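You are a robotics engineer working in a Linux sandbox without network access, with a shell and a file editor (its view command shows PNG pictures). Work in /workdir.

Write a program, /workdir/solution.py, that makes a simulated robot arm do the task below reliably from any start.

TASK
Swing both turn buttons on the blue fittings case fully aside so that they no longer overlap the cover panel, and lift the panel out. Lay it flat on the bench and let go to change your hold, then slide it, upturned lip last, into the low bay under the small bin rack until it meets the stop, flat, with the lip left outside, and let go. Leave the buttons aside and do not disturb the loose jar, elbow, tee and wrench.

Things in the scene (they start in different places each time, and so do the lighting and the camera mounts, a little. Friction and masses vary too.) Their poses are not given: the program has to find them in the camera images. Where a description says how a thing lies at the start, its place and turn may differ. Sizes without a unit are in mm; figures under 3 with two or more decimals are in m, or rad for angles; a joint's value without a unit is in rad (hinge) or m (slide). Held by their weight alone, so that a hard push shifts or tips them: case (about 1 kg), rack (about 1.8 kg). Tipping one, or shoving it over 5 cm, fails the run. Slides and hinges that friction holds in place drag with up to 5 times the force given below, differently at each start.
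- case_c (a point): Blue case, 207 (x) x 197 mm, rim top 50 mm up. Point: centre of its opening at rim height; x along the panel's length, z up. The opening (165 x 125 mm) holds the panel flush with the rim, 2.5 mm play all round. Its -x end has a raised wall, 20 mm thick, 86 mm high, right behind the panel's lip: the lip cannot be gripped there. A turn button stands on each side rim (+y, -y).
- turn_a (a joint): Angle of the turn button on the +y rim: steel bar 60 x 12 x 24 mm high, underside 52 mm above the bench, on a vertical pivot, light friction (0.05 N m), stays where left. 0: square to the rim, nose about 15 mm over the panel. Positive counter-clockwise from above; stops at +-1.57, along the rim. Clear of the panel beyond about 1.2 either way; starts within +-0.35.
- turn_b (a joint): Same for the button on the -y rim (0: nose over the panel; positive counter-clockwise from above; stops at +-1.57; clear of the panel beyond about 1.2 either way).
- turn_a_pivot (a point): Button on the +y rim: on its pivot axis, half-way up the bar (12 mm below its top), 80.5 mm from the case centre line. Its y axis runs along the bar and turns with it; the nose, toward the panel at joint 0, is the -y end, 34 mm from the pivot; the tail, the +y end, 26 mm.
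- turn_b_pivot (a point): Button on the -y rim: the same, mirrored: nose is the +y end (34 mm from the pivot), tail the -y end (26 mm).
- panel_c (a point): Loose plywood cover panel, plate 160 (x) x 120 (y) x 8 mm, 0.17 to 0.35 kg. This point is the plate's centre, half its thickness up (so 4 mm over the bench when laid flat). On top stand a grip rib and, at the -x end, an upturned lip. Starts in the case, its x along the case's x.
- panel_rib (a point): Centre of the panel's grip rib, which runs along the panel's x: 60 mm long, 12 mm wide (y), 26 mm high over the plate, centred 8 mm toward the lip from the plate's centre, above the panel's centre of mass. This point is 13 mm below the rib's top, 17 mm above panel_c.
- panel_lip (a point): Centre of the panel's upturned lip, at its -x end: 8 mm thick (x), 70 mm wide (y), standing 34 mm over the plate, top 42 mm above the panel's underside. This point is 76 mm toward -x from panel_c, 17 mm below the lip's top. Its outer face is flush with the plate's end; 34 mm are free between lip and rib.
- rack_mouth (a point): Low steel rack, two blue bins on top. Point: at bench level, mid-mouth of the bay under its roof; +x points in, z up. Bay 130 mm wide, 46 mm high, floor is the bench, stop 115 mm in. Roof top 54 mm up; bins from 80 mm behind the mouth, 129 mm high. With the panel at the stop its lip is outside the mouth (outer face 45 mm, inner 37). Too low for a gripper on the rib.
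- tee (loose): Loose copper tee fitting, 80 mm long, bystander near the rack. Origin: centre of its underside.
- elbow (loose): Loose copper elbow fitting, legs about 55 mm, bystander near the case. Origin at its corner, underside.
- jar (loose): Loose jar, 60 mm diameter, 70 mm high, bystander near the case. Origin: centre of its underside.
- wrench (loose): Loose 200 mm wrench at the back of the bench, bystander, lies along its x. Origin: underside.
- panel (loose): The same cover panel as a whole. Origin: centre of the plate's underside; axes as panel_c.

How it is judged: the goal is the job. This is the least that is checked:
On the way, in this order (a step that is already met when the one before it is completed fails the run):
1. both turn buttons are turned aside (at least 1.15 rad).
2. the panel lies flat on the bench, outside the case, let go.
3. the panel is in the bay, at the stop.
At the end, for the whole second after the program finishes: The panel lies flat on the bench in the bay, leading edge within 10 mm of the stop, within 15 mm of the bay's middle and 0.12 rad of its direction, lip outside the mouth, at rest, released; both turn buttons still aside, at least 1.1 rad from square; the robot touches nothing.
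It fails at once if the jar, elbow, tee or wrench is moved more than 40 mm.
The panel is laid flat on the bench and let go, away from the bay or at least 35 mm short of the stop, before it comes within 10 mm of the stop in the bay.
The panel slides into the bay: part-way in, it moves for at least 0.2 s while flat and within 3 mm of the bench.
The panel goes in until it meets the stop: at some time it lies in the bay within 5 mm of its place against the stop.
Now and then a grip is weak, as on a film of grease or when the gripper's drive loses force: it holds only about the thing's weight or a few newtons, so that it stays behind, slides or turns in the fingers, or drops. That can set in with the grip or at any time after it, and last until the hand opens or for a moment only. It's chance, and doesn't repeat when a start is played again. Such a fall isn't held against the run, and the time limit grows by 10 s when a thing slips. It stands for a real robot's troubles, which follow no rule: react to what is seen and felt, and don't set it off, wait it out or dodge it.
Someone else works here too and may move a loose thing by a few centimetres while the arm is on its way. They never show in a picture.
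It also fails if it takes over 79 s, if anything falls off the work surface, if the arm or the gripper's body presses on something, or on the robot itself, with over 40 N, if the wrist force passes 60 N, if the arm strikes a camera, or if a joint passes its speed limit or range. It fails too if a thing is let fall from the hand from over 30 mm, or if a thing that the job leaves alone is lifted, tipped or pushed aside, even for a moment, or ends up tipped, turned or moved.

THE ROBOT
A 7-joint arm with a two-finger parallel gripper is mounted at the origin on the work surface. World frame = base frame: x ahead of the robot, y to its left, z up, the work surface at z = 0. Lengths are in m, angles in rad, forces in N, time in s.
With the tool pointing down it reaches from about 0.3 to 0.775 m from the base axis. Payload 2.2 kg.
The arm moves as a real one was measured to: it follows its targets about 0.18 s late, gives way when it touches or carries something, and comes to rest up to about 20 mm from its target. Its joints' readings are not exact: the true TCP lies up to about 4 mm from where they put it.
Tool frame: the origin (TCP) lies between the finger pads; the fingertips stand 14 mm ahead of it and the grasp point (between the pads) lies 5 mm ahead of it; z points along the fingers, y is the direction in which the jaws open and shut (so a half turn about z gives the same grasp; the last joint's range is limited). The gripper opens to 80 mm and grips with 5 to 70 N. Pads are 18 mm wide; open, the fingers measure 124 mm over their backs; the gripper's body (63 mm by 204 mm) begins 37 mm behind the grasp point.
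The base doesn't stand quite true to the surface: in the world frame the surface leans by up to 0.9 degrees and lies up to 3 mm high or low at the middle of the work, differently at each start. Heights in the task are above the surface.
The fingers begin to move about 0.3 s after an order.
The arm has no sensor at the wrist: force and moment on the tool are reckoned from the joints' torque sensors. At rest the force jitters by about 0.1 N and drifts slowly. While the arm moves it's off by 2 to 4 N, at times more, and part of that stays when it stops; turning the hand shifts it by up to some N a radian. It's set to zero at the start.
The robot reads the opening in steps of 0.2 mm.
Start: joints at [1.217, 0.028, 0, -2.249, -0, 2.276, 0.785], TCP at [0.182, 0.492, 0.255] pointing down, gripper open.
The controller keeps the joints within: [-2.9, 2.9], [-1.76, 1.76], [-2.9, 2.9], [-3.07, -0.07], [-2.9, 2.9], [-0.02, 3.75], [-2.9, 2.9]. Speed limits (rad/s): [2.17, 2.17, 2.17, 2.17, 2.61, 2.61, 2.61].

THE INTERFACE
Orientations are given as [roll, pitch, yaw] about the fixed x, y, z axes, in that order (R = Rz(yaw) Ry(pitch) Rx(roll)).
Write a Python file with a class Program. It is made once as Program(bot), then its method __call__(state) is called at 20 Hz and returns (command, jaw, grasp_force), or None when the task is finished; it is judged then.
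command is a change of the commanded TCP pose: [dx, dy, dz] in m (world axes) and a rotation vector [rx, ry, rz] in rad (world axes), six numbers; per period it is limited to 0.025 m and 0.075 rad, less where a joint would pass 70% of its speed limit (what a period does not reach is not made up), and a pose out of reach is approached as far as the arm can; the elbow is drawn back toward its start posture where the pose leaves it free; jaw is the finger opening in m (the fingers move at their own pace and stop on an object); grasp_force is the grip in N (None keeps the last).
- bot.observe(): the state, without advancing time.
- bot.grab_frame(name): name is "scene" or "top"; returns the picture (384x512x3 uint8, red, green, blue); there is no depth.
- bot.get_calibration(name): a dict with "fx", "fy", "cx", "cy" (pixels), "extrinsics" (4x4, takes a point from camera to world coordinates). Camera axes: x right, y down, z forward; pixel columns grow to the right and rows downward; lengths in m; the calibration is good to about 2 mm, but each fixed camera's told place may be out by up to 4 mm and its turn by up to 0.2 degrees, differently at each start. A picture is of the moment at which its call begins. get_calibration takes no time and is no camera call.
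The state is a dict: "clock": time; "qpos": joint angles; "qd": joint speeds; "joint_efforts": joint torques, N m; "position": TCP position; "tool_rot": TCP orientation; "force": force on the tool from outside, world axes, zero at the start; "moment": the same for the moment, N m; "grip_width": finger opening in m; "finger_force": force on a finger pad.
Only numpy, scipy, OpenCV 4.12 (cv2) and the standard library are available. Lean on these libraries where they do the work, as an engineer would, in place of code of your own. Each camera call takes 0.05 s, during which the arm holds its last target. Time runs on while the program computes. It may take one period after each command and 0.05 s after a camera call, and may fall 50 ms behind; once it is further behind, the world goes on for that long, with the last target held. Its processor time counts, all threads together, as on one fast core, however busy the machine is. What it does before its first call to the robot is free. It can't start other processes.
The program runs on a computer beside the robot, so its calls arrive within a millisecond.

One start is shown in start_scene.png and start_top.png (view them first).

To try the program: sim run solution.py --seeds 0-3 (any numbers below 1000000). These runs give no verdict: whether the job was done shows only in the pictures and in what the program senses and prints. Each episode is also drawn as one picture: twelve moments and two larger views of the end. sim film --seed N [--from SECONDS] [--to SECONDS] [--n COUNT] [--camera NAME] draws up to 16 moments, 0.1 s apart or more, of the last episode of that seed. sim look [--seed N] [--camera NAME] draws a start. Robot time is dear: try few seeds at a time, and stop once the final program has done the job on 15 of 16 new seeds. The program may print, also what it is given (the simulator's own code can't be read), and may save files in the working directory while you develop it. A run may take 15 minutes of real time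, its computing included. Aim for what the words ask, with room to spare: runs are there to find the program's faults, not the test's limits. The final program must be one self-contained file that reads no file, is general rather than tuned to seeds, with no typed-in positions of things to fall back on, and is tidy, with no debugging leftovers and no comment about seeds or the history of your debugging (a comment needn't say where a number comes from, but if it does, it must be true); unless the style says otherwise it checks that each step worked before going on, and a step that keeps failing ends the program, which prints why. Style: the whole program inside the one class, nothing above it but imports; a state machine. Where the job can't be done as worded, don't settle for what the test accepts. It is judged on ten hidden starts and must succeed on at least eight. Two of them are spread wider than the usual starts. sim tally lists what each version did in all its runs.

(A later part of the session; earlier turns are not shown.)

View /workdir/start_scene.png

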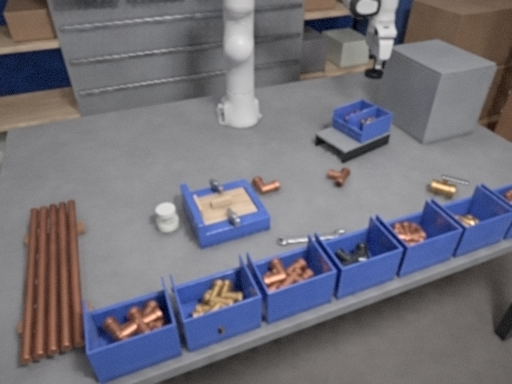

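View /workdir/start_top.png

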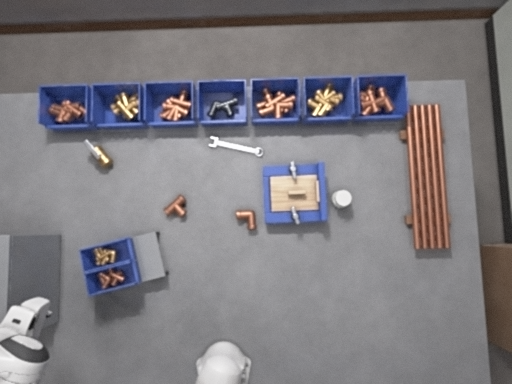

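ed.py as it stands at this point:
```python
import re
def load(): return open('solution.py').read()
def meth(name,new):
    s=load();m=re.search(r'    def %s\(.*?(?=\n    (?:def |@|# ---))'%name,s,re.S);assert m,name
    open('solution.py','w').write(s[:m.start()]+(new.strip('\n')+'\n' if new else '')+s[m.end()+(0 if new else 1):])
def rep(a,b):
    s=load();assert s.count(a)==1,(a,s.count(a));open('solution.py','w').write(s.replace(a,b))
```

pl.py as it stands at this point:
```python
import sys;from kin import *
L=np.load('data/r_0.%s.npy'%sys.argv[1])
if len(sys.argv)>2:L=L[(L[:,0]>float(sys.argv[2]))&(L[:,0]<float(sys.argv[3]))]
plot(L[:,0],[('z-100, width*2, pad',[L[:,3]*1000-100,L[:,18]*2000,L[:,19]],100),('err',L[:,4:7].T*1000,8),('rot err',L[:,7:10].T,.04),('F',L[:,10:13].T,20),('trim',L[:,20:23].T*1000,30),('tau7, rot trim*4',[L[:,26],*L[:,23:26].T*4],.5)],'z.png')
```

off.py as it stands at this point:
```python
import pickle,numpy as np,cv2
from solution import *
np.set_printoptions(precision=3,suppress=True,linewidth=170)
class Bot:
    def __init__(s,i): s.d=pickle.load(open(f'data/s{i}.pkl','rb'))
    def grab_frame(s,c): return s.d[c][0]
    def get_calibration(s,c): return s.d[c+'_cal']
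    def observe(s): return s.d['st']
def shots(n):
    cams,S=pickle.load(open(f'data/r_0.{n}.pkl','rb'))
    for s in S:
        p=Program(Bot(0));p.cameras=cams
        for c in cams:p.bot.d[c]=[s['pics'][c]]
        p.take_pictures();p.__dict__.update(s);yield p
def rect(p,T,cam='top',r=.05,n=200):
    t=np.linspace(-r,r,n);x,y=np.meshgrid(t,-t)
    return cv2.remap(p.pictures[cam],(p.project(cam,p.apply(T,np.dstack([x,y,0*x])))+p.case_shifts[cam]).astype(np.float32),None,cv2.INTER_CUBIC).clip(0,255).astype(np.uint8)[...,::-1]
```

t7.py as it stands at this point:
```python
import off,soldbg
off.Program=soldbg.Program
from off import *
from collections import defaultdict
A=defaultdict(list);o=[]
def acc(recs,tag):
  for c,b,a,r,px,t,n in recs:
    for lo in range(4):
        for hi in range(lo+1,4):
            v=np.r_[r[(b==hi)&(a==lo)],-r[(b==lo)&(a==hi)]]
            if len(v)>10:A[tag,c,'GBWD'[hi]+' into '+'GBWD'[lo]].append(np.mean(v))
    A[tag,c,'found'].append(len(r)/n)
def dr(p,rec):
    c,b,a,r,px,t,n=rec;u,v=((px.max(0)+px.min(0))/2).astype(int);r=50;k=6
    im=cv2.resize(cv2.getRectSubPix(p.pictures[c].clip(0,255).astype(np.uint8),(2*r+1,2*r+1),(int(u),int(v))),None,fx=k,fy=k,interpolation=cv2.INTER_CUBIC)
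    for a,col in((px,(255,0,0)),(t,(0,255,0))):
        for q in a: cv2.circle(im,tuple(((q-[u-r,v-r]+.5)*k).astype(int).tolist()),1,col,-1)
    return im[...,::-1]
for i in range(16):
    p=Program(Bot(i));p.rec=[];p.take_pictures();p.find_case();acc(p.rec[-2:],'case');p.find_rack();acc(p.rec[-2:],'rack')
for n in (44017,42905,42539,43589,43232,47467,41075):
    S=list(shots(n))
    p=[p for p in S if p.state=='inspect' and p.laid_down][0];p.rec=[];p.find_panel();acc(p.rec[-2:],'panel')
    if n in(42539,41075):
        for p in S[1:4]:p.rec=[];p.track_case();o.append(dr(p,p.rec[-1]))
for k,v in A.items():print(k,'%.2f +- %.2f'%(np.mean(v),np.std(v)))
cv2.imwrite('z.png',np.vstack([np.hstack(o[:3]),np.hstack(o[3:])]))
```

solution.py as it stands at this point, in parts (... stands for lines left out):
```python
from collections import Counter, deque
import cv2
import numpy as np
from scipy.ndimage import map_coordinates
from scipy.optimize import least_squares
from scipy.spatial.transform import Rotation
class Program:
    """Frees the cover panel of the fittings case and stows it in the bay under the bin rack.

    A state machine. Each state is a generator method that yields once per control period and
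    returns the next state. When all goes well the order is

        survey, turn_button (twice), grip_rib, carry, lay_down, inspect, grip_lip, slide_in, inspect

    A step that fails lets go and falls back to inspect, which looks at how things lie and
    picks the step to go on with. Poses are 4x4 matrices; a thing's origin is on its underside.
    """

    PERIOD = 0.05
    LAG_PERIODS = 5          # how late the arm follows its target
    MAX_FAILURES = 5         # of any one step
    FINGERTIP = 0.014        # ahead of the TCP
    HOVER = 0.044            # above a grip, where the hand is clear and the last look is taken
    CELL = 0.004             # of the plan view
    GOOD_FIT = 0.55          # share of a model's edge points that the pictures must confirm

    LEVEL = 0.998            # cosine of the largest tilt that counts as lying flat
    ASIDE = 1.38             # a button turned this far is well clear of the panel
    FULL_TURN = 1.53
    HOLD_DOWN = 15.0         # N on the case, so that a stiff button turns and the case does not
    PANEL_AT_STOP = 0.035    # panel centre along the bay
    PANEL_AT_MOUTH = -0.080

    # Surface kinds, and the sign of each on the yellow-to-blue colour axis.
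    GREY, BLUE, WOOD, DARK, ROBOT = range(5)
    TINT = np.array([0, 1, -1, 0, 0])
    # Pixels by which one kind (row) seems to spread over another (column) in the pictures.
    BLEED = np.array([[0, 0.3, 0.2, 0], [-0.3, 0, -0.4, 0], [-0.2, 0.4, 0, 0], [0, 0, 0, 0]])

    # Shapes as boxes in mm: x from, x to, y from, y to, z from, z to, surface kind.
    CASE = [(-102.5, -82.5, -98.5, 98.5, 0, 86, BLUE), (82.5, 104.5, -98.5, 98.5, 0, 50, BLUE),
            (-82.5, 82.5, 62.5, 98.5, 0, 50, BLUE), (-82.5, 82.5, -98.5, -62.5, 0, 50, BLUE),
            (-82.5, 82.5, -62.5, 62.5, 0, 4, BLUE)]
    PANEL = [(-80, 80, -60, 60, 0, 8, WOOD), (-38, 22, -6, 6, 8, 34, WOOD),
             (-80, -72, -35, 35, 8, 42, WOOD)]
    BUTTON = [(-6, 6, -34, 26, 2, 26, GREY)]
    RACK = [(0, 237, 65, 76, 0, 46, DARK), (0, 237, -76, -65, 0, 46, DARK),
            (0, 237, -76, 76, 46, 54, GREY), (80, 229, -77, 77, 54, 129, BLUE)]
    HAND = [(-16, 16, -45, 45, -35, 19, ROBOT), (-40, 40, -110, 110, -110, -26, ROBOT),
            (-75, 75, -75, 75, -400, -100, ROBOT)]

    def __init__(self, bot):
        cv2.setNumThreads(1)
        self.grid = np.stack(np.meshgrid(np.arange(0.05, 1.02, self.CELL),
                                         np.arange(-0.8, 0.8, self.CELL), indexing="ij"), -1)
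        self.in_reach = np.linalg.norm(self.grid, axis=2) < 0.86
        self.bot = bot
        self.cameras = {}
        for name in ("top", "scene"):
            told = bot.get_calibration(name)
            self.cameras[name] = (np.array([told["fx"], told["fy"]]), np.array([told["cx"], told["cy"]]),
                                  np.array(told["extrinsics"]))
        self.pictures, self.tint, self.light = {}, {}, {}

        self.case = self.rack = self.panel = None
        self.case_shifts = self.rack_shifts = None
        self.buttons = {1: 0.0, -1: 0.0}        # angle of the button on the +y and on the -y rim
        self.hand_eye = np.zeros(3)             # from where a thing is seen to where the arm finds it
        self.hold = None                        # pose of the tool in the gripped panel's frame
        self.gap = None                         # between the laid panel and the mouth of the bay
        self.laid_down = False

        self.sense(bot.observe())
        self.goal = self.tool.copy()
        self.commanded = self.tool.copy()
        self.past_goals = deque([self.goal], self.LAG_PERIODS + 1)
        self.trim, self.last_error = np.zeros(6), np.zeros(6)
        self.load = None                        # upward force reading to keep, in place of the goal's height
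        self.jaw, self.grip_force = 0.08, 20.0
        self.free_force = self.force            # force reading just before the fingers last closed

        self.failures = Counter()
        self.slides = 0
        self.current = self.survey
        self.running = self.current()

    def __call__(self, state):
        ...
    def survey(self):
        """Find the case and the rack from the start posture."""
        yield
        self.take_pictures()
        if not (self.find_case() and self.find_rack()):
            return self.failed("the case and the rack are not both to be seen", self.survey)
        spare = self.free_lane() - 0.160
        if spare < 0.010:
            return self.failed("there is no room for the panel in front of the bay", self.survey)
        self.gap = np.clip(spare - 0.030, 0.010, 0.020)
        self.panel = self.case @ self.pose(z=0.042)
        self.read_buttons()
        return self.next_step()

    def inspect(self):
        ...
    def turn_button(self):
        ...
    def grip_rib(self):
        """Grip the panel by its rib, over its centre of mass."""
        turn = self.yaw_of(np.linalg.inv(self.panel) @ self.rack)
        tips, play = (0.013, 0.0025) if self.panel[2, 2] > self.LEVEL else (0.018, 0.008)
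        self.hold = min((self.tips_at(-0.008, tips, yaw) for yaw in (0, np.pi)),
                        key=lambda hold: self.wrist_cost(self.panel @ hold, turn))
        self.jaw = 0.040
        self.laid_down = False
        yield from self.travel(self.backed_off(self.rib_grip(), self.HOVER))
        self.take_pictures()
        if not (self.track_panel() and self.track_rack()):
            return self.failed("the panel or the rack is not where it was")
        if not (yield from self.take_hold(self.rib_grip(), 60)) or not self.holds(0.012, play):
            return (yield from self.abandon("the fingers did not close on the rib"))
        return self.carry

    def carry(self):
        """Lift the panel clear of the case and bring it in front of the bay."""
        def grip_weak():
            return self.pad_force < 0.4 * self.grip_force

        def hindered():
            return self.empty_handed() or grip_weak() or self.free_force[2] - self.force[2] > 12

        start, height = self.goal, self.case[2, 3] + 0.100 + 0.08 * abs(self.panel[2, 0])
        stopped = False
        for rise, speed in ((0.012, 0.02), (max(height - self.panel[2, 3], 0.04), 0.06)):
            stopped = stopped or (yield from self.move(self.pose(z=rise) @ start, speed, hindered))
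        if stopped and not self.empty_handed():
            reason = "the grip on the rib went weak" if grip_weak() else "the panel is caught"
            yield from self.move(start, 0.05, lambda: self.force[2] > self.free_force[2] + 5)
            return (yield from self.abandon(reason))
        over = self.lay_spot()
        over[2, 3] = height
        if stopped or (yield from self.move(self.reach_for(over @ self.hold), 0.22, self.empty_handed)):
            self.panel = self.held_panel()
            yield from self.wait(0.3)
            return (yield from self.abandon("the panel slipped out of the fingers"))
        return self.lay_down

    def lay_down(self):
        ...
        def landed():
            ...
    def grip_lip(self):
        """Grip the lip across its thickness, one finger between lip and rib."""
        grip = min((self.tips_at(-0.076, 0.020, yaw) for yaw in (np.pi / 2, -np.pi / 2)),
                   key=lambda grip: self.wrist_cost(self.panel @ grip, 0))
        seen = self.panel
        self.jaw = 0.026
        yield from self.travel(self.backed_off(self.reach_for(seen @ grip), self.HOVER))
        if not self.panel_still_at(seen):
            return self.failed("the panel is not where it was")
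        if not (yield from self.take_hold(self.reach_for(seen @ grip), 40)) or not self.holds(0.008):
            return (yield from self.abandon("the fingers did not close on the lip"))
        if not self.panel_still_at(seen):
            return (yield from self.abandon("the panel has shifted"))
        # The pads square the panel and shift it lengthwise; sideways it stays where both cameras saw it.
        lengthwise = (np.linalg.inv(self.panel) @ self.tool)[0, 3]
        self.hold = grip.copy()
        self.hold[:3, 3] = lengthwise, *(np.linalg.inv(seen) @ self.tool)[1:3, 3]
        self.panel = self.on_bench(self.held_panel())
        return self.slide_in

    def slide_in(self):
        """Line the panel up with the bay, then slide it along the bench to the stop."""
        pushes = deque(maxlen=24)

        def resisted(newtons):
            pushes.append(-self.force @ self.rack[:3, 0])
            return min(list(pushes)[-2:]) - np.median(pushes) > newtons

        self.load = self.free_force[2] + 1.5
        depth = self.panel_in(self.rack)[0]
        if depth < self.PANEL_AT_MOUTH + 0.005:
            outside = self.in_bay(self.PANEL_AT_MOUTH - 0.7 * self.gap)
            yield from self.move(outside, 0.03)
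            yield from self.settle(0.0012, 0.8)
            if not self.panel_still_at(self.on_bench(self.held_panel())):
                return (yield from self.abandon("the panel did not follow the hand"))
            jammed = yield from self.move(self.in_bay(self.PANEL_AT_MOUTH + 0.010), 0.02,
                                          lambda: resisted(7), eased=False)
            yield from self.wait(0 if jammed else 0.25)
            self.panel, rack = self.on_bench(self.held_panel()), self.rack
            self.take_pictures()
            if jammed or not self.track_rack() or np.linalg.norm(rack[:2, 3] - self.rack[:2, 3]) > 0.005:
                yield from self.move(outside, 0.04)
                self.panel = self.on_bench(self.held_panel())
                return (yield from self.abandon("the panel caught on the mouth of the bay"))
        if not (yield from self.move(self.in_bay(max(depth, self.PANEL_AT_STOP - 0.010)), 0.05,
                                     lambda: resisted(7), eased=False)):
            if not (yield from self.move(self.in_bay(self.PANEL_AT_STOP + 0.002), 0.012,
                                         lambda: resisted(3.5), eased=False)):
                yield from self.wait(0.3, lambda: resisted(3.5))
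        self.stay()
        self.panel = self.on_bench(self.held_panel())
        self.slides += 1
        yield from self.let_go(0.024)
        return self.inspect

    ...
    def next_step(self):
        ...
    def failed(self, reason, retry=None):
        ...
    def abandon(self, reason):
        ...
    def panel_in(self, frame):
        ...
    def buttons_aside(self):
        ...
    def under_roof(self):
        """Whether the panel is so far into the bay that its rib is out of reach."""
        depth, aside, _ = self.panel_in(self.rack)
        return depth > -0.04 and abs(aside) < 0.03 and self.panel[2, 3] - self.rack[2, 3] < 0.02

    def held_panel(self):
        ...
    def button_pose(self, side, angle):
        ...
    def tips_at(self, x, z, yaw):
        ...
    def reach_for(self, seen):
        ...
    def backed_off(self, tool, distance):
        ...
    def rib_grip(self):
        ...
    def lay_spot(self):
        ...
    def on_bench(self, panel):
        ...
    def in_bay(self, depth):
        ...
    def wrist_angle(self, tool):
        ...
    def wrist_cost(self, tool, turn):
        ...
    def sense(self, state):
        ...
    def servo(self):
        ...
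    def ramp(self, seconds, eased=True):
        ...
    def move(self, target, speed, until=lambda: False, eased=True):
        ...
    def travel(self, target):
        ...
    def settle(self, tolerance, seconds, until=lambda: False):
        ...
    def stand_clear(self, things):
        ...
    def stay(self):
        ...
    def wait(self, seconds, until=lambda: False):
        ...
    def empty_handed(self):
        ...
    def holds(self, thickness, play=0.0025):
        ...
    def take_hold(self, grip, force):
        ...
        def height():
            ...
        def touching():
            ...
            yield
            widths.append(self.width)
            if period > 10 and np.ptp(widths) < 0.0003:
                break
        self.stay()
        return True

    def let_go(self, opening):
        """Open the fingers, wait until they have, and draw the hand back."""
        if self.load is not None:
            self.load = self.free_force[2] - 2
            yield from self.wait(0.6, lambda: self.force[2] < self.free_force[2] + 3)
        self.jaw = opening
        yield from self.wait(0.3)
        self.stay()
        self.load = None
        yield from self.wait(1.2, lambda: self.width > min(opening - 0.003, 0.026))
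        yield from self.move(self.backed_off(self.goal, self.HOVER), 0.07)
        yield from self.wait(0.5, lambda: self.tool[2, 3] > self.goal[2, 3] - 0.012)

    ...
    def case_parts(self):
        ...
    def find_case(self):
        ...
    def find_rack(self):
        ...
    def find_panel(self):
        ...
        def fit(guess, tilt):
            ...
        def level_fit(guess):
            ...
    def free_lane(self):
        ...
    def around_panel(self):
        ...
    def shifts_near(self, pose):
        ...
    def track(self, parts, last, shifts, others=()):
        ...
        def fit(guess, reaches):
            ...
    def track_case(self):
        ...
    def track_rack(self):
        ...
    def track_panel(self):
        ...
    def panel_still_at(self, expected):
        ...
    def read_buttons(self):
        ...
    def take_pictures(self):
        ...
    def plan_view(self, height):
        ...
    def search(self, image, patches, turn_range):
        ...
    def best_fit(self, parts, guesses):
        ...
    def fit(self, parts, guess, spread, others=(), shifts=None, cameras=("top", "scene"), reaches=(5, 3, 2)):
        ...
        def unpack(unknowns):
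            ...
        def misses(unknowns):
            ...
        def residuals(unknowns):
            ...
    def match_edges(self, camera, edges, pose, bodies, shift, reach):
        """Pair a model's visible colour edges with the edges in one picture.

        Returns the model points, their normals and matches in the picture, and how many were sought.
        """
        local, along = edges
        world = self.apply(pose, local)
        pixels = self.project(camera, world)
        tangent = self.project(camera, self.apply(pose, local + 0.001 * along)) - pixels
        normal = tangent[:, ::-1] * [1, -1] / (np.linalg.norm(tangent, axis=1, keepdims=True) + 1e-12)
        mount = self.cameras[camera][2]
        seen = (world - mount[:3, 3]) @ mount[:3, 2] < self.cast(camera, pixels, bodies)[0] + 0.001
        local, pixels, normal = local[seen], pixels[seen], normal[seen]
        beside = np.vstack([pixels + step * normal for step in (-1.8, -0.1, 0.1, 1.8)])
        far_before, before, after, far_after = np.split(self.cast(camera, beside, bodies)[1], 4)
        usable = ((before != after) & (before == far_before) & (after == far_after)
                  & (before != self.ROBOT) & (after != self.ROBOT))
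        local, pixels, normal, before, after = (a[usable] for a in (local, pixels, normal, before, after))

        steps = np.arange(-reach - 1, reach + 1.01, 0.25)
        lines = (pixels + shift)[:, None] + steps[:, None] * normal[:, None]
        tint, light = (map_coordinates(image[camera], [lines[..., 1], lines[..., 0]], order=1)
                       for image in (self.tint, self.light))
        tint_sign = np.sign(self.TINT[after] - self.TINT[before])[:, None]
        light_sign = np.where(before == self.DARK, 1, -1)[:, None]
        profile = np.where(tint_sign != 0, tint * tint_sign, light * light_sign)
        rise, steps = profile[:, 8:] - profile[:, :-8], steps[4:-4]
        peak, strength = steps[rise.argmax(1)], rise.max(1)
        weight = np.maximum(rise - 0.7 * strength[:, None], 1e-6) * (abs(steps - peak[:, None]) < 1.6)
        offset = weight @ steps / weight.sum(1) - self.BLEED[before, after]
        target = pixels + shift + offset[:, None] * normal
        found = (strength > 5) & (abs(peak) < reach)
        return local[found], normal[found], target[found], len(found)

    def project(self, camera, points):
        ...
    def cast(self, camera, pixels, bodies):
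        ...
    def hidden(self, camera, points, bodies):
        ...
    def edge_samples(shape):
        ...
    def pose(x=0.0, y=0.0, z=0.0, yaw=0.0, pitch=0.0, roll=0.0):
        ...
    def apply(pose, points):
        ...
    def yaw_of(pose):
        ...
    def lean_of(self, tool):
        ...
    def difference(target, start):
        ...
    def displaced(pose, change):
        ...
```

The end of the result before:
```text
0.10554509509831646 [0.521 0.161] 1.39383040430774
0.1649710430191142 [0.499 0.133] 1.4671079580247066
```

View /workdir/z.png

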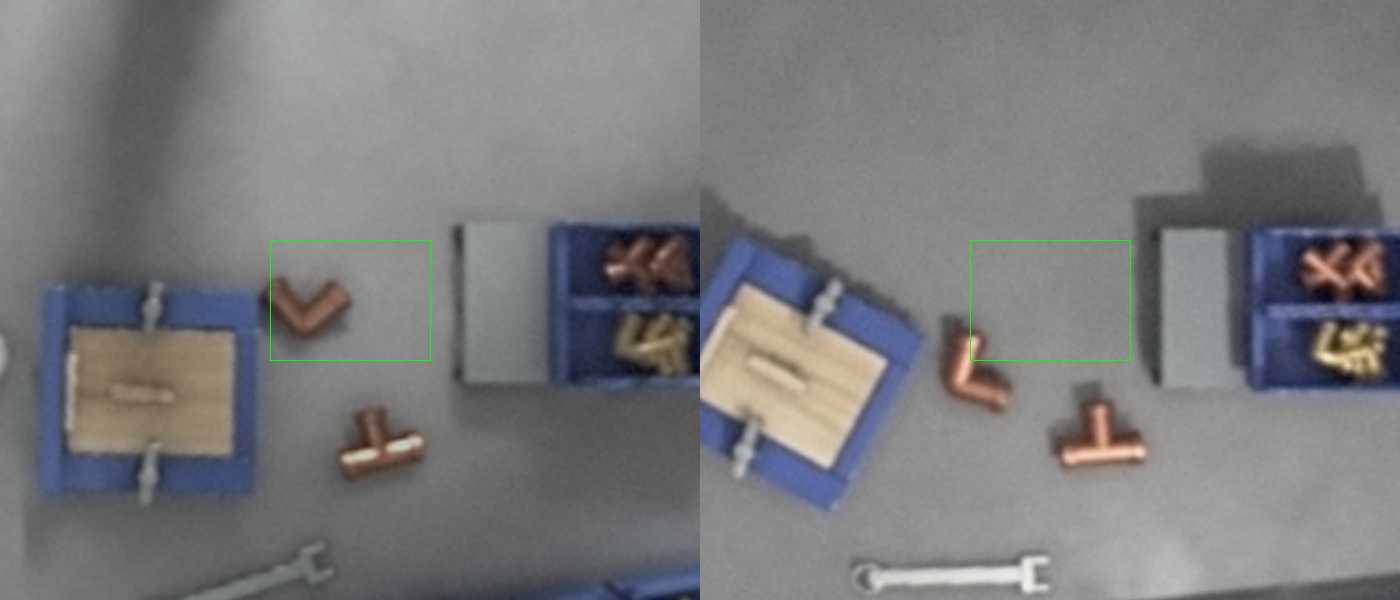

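```bash
cd /workdir; cat > e6.py <<'E'
from ed import *
rep('(-75, 75, -75, 75, -400, -100, ROBOT)','(-60, 60, -60, 60, -400, -100, ROBOT)')
rep('self.gap = None                         # between the laid panel and the mouth of the bay','self.lane = np.inf                      # length of free bench in front of the bay')
rep('''        spare = self.free_lane() - 0.160
        if spare < 0.010:
            return self.failed("there is no room for the panel in front of the bay", self.survey)
        self.gap = np.clip(spare - 0.030, 0.010, 0.020)
        self.panel = self.case @ self.pose(z=0.042)
''','''        self.panel = self.case @ self.pose(z=0.042)
        self.lane = self.free_lane()
''')
rep('''    PANEL_AT_MOUTH = -0.080
''','''    PANEL_AT_MOUTH = -0.080
    SHORTEST_LANE = 0.090    # with less free bench before the bay, the hand on the rib would meet the roof
''')
rep('''            return self.failed("the panel or the rack is not where it was")
''','''            return self.failed("the panel or the rack is not where it was")
        self.lane = min(self.lane, self.free_lane())
        if self.lane < self.SHORTEST_LANE:
            print("Giving up: something that must not be moved blocks the way into the bay.")
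            return None
''')
meth('lay_spot','''
    def lay_depth(self):
        """Where along the bay to lay the panel's leading edge: outside, unless the lane is too short."""
        if self.lane > 0.195:
            return max(0.183 - self.lane, -0.020)
        return min(max(np.clip(0.195 - self.lane, 0.020, 0.045), 0.170 - self.lane), 0.074)

    def nose_at(self, depth, height=0.0, pitch=0.0):
        """Panel pose on the bay's centre line, given by its leading edge; pitch raises the lip end."""
        return self.rack @ self.pose(depth, 0, height, pitch=pitch) @ self.pose(self.PANEL_AT_MOUTH)
''')
rep('''        over = self.lay_spot()
''','''        over = self.nose_at(-0.020)
''')
rep('''        return self.lay_down
''','''        return self.lay_down if self.lay_depth() < 0 else self.nose_in
''')
meth('lay_down','''
    def nose_in(self):
        """With something lying in the lane: dip the panel's nose into the bay until its tail is past."""
        def tool_for(*nose):
            return self.reach_for(self.nose_at(*nose) @ self.hold)

        yield from self.move(tool_for(-0.020, 0.062), 0.08, self.empty_handed)
        yield from self.wait(0.4)
        yield from self.settle(0.0015, 0.8)
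        self.take_pictures()
        if not self.find_panel_in_hand():
            return self.failed("the panel is not to be seen in the hand",
                               self.inspect if self.empty_handed() else self.nose_in)

        depth = self.lay_depth()
        for nose, speed in (((-0.014, 0.022, 0.24), 0.05), ((min(depth, 0.040), 0.018, 0.24), 0.035)):
            yield from self.move(tool_for(*nose), speed, self.empty_handed)
            yield from self.settle(0.0015, 0.8)
        if depth <= 0.045:
            yield from self.move(tool_for(depth, 0.018), 0.035, self.empty_handed)
        else:
            # The rib passes under the roof only with the nose on the bench.
            yield from self.lower_onto_bench(tool_for(0.042, 0, 0.21))
            for nose in ((0.046, 0, 0.18), (min(depth, 0.062), 0, 0.17), (depth, 0.002, 0)):
                yield from self.move(tool_for(*nose), 0.02, self.empty_handed)
        return self.lay_down

    def lay_down(self):
        """Lower the panel until the bench is felt to carry it, and let go."""
        spot = self.nose_at(self.lay_depth())
        landed = yield from self.lower_onto_bench(self.reach_for(spot @ self.hold))
        if not (landed and self.holds(0.012)):
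            self.panel = self.held_panel()
            return (yield from self.abandon("the panel was not felt to meet the bench"))
        self.panel, self.laid_down = spot, True
        yield from self.let_go(0.040)
        return self.inspect
''')
rep('''    def let_go(''','''    def lower_onto_bench(self, down):
        """Lower the held panel toward this tool pose until it touches. Returns whether it did."""
        hanging = deque(maxlen=20)

        def stop():
            hanging.append(self.force[2])
            needed = 4.5 if self.tool[2, 3] - down[2, 3] < 0.008 else 10
            return self.empty_handed() or self.force[2] - np.median(hanging) > needed

        near = self.pose(z=min(self.goal[2, 3] - down[2, 3], 0.018)) @ down
        stopped = ((yield from self.move(near, 0.08, stop))
                   or (yield from self.move(self.pose(z=-0.020) @ down, 0.018, stop, eased=False)))
        if not stopped or self.empty_handed():
            return False
        self.stay()
        self.hand_eye[2] += np.clip(self.tool[2, 3] - down[2, 3], -0.004, 0.004)
        return True

    def let_go(''')
meth('free_lane','''
    def find_panel_in_hand(self):
        """See with both cameras where the held panel is, and correct the hand-eye offset by it."""
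        felt = self.held_panel()
        self.panel = self.pose(*-self.hand_eye) @ felt
        seen, _, quality = self.fit([(self.PANEL, np.eye(4))], self.panel, [0.02, 0.02, 0.01, 0.02, 0, 0],
                                    self.around_panel(), self.rack_shifts)
        if quality < self.GOOD_FIT or self.empty_handed():
            return False
        self.hand_eye = felt[:3, 3] - seen[:3, 3]
        self.hold = np.linalg.inv(self.reach_for(seen)) @ self.tool
        return True

    def free_lane(self):
        """Length of bench in front of the bay that is free of the case and the copper fittings."""
        blue, _, copper = self.plan_view(0.012)
        taken = self.grid[cv2.morphologyEx(blue + copper, cv2.MORPH_OPEN, np.ones((3, 3))) > 0]
        in_panel, in_rack = ((taken - thing[:2, 3]) @ thing[:2, :2] for thing in (self.panel, self.rack))
        in_lane = (in_rack[:, 0] < 0) & (abs(in_rack[:, 1]) < 0.075) & (abs(in_panel) > [0.09, 0.07]).any(1)
        return np.min(-in_rack[in_lane, 0], initial=np.inf) - self.CELL / 2
''')
rep('self.PANEL_AT_MOUTH - 0.7 * self.gap)','self.PANEL_AT_MOUTH - 0.012)')
rep('''        """Whether the panel is so far into the bay that its rib is out of reach."""''','''        """Whether the panel reaches into the bay, so that it cannot be lifted."""''')
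rep('return depth > -0.04 and','return depth > self.PANEL_AT_MOUTH + 0.005 and')
rep('''        return depth > self.PANEL_AT_MOUTH + 0.005 and abs(aside) < 0.03 and self.panel[2, 3] - self.rack[2, 3] < 0.02''','''        height = self.panel[2, 3] - self.rack[2, 3]
        return depth > self.PANEL_AT_MOUTH + 0.005 and abs(aside) < 0.03 and height < 0.02''')
rep('''        grip = min((self.tips_at(-0.076, 0.020, yaw)''','''        room_behind = self.lane + self.panel_in(self.rack)[0] - 0.080
        tips = 0.020 if room_behind > 0.032 else 0.030
        grip = min((self.tips_at(-0.076, tips, yaw)''')
rep('''    A step that fails lets go and falls back to inspect, which looks at how things lie and
    picks the step to go on with. Poses''','''    with nose_in before lay_down when something lies in front of the bay. A step that fails lets go
    and falls back to inspect, which looks at how things lie and picks the step to go on with.
    Poses''')
E
python3 e6.py; cat >> dbgtail.py <<'E'
    def find_panel_in_hand(s):
        r=super().find_panel_in_hand(); print('inhand',r,s.txt[-1],s.hand_eye*1000,'lane',s.lane,s.lay_depth()); return r
E
cat solution.py dbgtail.py > dev.py; sim run dev.py --seeds 103,105 | cut -c1-220; sim tally | tail -2
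```

```text
seed 103: ran (46.43 s, 0.42 s of it while the program computed)
  peaks (forces smoothed over 0.04 s; joint_speed as a share of its limit): {'wrist_N': 18.36, 'joint_speed': 0.47}
  printed:
    data/r_0.43384
    0.1 -> turn_button btn -0.20 -0.12 he [0. 0. 0.] rel [-308.1  -86.5  -22.5] case [ 551.4 -157.8   -1.4] 1.371 t0.00 rack [520.6 160.7  -1.7] 1.393 t0.00
    10.3 -> turn_button btn 1.54 -0.12 he [ 2.3 -3.8  0. ] rel [-307.4  -87.   -31.8] case [ 552.  -157.3   -1.4] 1.361 t0.00 rack [520.6 160.7  -1.7] 1.393 t0.00
    19.3 -> grip_rib btn 1.54 1.54 he [ 3.1 -4.4  0. ] rel [-302.9  -82.7  -36.9] case [ 548.5 -152.1   -1.4] 1.356 t0.00 rack [520.6 160.7  -1.7] 1.393 t0.00
    inhand True 25.8 fit panel [505.5  63.4  62.9] 1.395 t0.01 q0.69 [ 1.6 -5.2 -4.4] lane 0.09507505037434262 0.074
    36.1 -> grip_lip btn 1.54 1.54 he [ 1.6 -5.2 -0.7] rel [-9.2 -6.3 39.9] case [ 551.3 -152.7   -1.4] 1.368 t0.00 rack [521.8 167.9  -1.7] 1.394 t0.00
    Done: the panel lies at the stop and both buttons are aside.
    45.0 -> None btn 1.54 1.54 he [ 1.6 -5.2 -0.7] rel [33.9  1.8 34. ] case [ 551.7 -152.6   -1.4] 1.370 t0.00 rack [521.8 167.9  -1.7] 1.394 t0.00
seed 105: ran (44.08 s, 0.42 s of it while the program computed)
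  peaks (forces smoothed over 0.04 s; joint_speed as a share of its limit): {'wrist_N': 16.23, 'joint_speed': 0.44}
  printed:
    data/r_0.43642
    0.1 -> turn_button btn -0.08 0.16 he [0. 0. 0.] rel [-368.2  -64.7 -499.4] case [ 526.  -239.8    3.8] 0.970 t0.00 rack [498.9 133.1   3.6] 1.469 t0.00
    10.4 -> turn_button btn 1.54 0.16 he [ 0.7 -2.9  0. ] rel [-368.4  -65.7 -502.6] case [ 526.9 -240.1    3.8] 0.967 t0.00 rack [498.9 133.1   3.6] 1.469 t0.00
    18.8 -> grip_rib btn 1.54 1.53 he [ 0.4 -3.7  0. ] rel [-365.4  -64.1 -491.1] case [ 525.7 -237.     3.8] 0.978 t0.00 rack [498.9 133.1   3.6] 1.469 t0.00
    inhand True 25.4 fit panel [489.6  33.5  63.9] 1.478 t0.01 q0.70 [ 0.6 -3.5 -0.4] lane 0.16063003468795214 0.03436996531204786
    33.5 -> grip_lip btn 1.54 1.53 he [ 0.6 -3.5 -0.3] rel [-44.9  -0.3   9.5] case [ 524.9 -236.1    3.8] 0.987 t0.00 rack [498.9 133.1   3.6] 1.469 t0.00
    Done: the panel lies at the stop and both buttons are aside.
    42.7 -> None btn 1.54 1.53 he [ 0.6 -3.5 -0.3] rel [34.2  0.9  6.2] case [ 524.4 -236.6    3.8] 0.991 t0.00 rack [498.9 133.1   3.6] 1.469 t0.00
seed 103 drawn, picture: /workdir/pics/film_46_103.png
seed 105 drawn, picture: /workdir/pics/film_46_105.png
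2 run
version 9, dev.py: 2 runs, on seeds 103,105; peak wrist force 18 N, highest fall 13 mm, largest shift of a thing to be left alone 15 mm
The program as it stands hasn't run.
```

```bash
cd /workdir; python3 pl.py 43384 21 45; cat > t10.py <<'E'
from off import *
import sys
R=[]
for n in sys.argv[1:]:
  S=list(shots(n));o=[]
  for p in [p for p in S if p.state in('nose_in','inspect')]:
    for c in p.cameras:
        u,v=p.project(c,p.apply(S[1].rack,np.array([-.09,0,.02])))
        o.append(cv2.resize(cv2.getRectSubPix(p.pictures[c].clip(0,255).astype(np.uint8),(110,80),(u,v)),None,fx=5,fy=5,interpolation=cv2.INTER_CUBIC))
  R+=[np.hstack(o[0:6:2]),np.hstack(o[1:6:2])]
cv2.imwrite('y.png',np.vstack(R)[...,::-1])
E
python3 t10.py 43384 43642; grep STATE data/r_0.43384.txt
```

View /workdir/y.png

View /workdir/z.png

```text
0.0 STATE survey
0.1 STATE turn_button
10.3 STATE turn_button
19.3 STATE grip_rib
22.4 STATE carry
24.8 STATE nose_in
32.5 STATE lay_down
34.6 STATE inspect
36.1 STATE grip_lip
40.5 STATE slide_in
43.8 STATE inspect
45.0 STATE None
```

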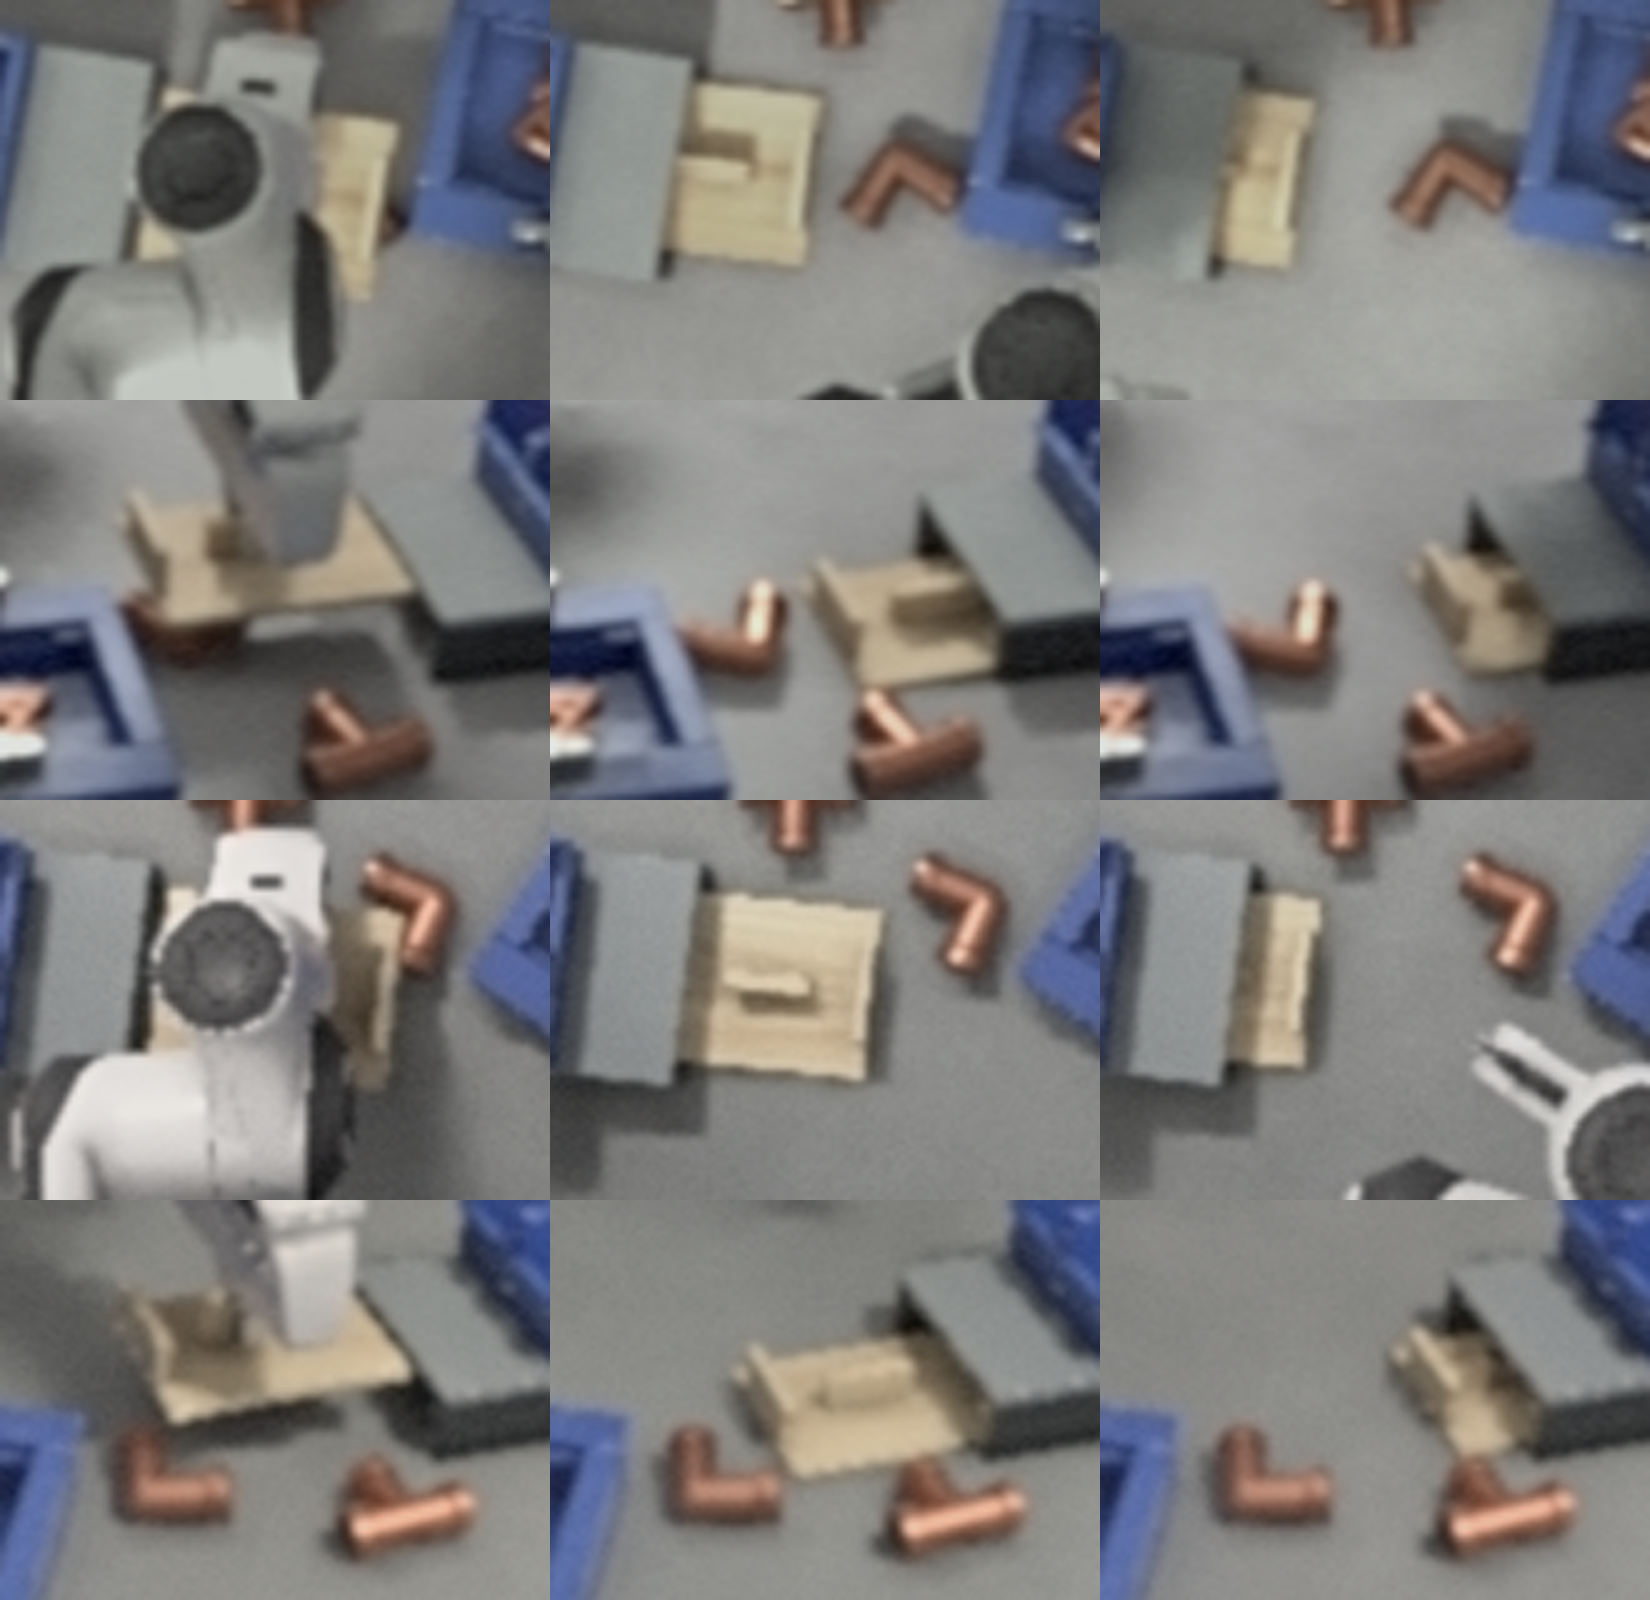

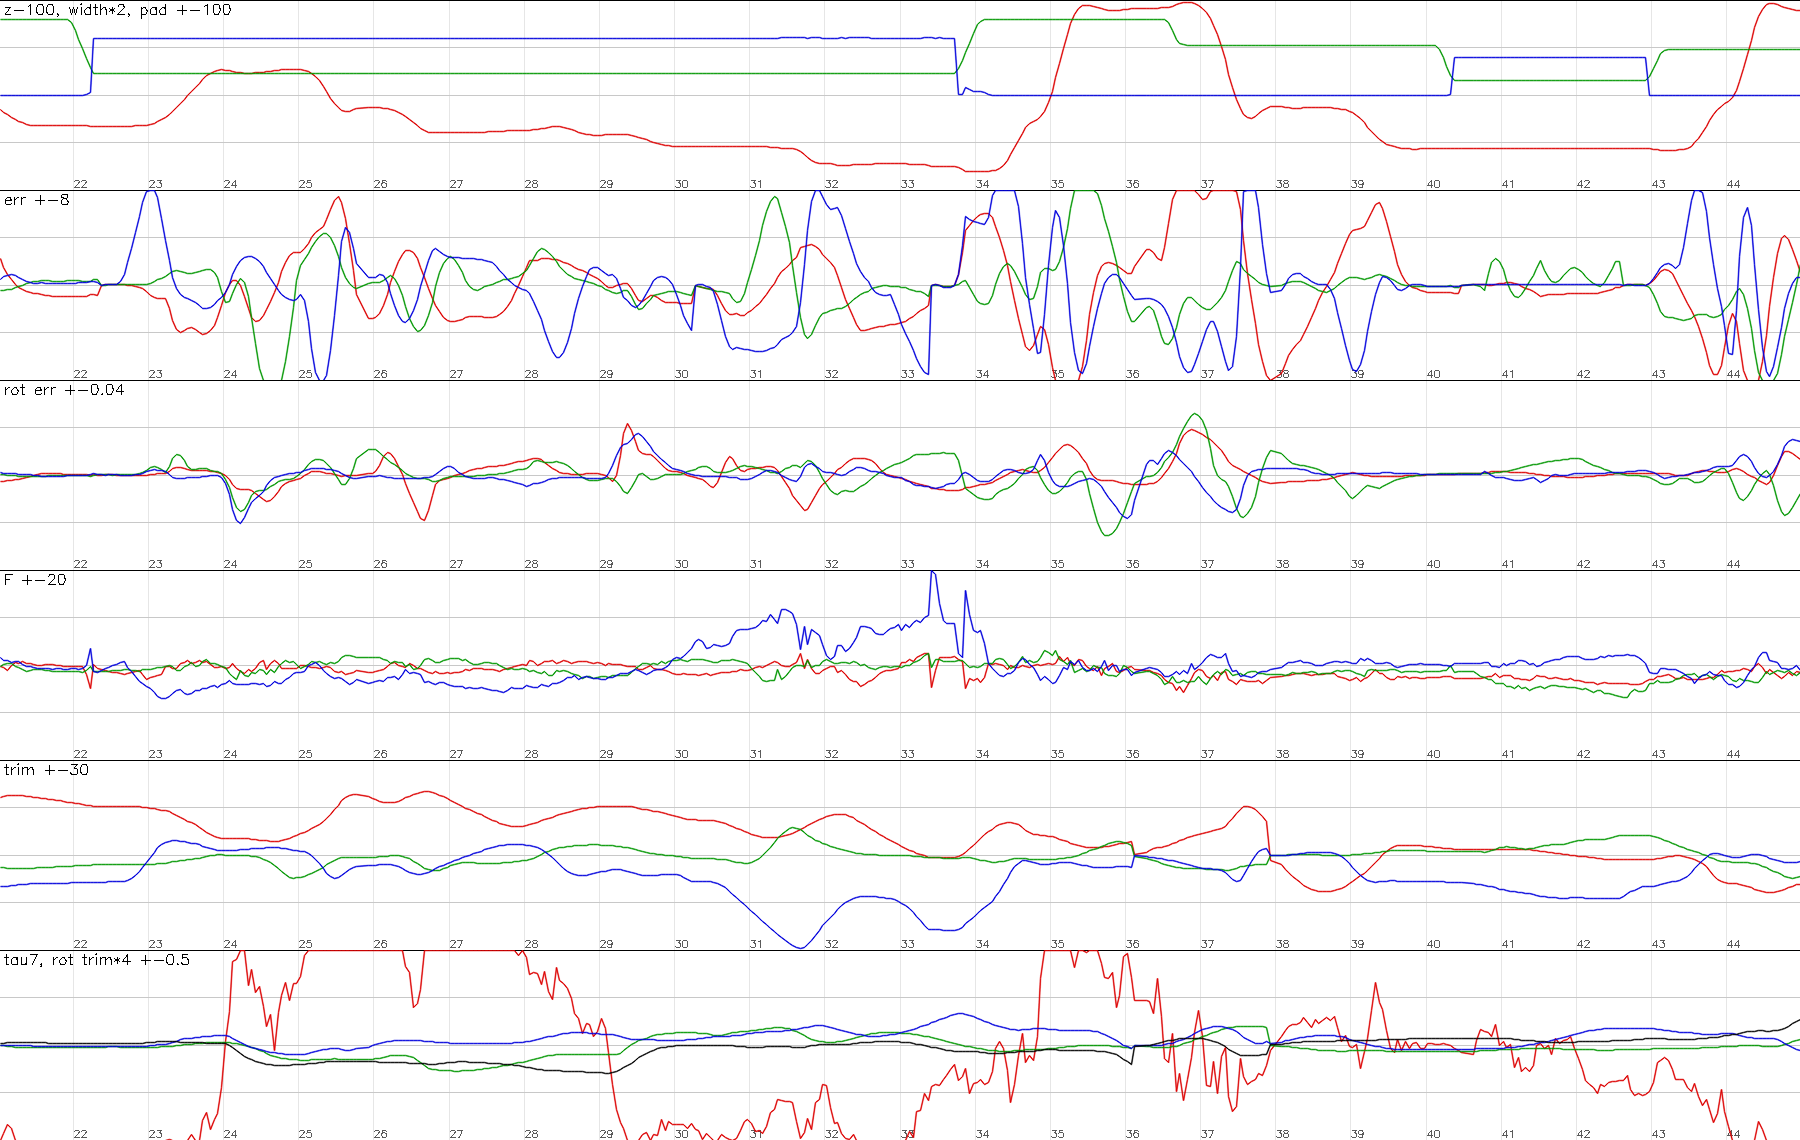

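```bash
cd /workdir; python3 pl.py 43384 3 24; sed -n 10,22p data/r_0.43384.txt; sed 's/^        return local\[found\], normal/        self.rec.append((camera,before[found],after[found],((target-pixels-shift)*normal).sum(1)[found],pixels[found]+shift,target[found],len(found)))\n&/' solution.py > soldbg.py
cat > t11.py <<'E'
exec(open('t7.py').read().split('for i in range(16)')[0].replace('r=50;k=6','r=36;k=7'))
import sys
for n in sys.argv[1:]:
  S=list(shots(n))
  for p in S[1:]:
    p.rec=[]
    if n=='43384':
        e=p.project('scene',p.apply(S[1].rack,np.array([-.14,-.005,.015]))).astype(int);w=p.pictures['scene'][e[1]-14:e[1]+14,e[0]-6:e[0]+18];m=np.maximum(w[...,0]-w[...,1]-15,0)
        print(round(p.t,1),p.state,round(p.free_lane(),4),(np.indices(m.shape)*m).sum((1,2))/m.sum())
    if p.state=='nose_in':
        p.hold=p.tips_at(-.008,.013,0);p.find_panel_in_hand();print(p.hand_eye);o+=[dr(p,r) for r in p.rec[-2:]]
cv2.imwrite('y.png',np.hstack(o))
E
python3 t11.py 43384 43642
```

View /workdir/y.png

View /workdir/z.png

```text
0.1 STATE turn_button
3.4 fit case [ 551.3 -157.7   -1.4] 1.366 t0.00 q0.72
8.5 fit case [ 552.  -157.3   -1.4] 1.361 t0.00 q0.77
10.3 STATE turn_button
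12.3 fit case [ 548.4 -152.2   -1.4] 1.356 t0.00 q0.80
17.5 fit case [ 548.5 -152.1   -1.4] 1.356 t0.00 q0.88
19.3 STATE grip_rib
20.1 fit panel [ 551.5 -153.1   40.6] 1.358 t0.00 q0.95
20.1 fit rack [520.2 161.   -1.7] 1.392 t0.00 q0.84
22.4 STATE carry
24.8 STATE nose_in
25.8 fit panel [505.5  63.4  62.9] 1.395 t0.01 q0.69
32.5 STATE lay_down
3.4 turn_button 0.0997 [14.795  5.659]
8.5 turn_button 0.0997 [14.851  5.81 ]
12.3 turn_button 0.0951 [14.233  8.296]
17.5 turn_button 0.0951 [14.719  6.911]
20.1 grip_rib 0.0951 [14.869  6.803]
25.8 nose_in 0.1817 [15.203  3.15 ]
[ 0.002 -0.005 -0.004]
36.1 inspect 0.0997 [18.014  6.209]
37.9 grip_lip 0.1647 [17.759  6.27 ]
40.5 grip_lip 0.188 [17.472  6.275]
45.0 inspect 0.107 [17.852  6.136]
[ 0.001 -0.003 -0.   ]
```

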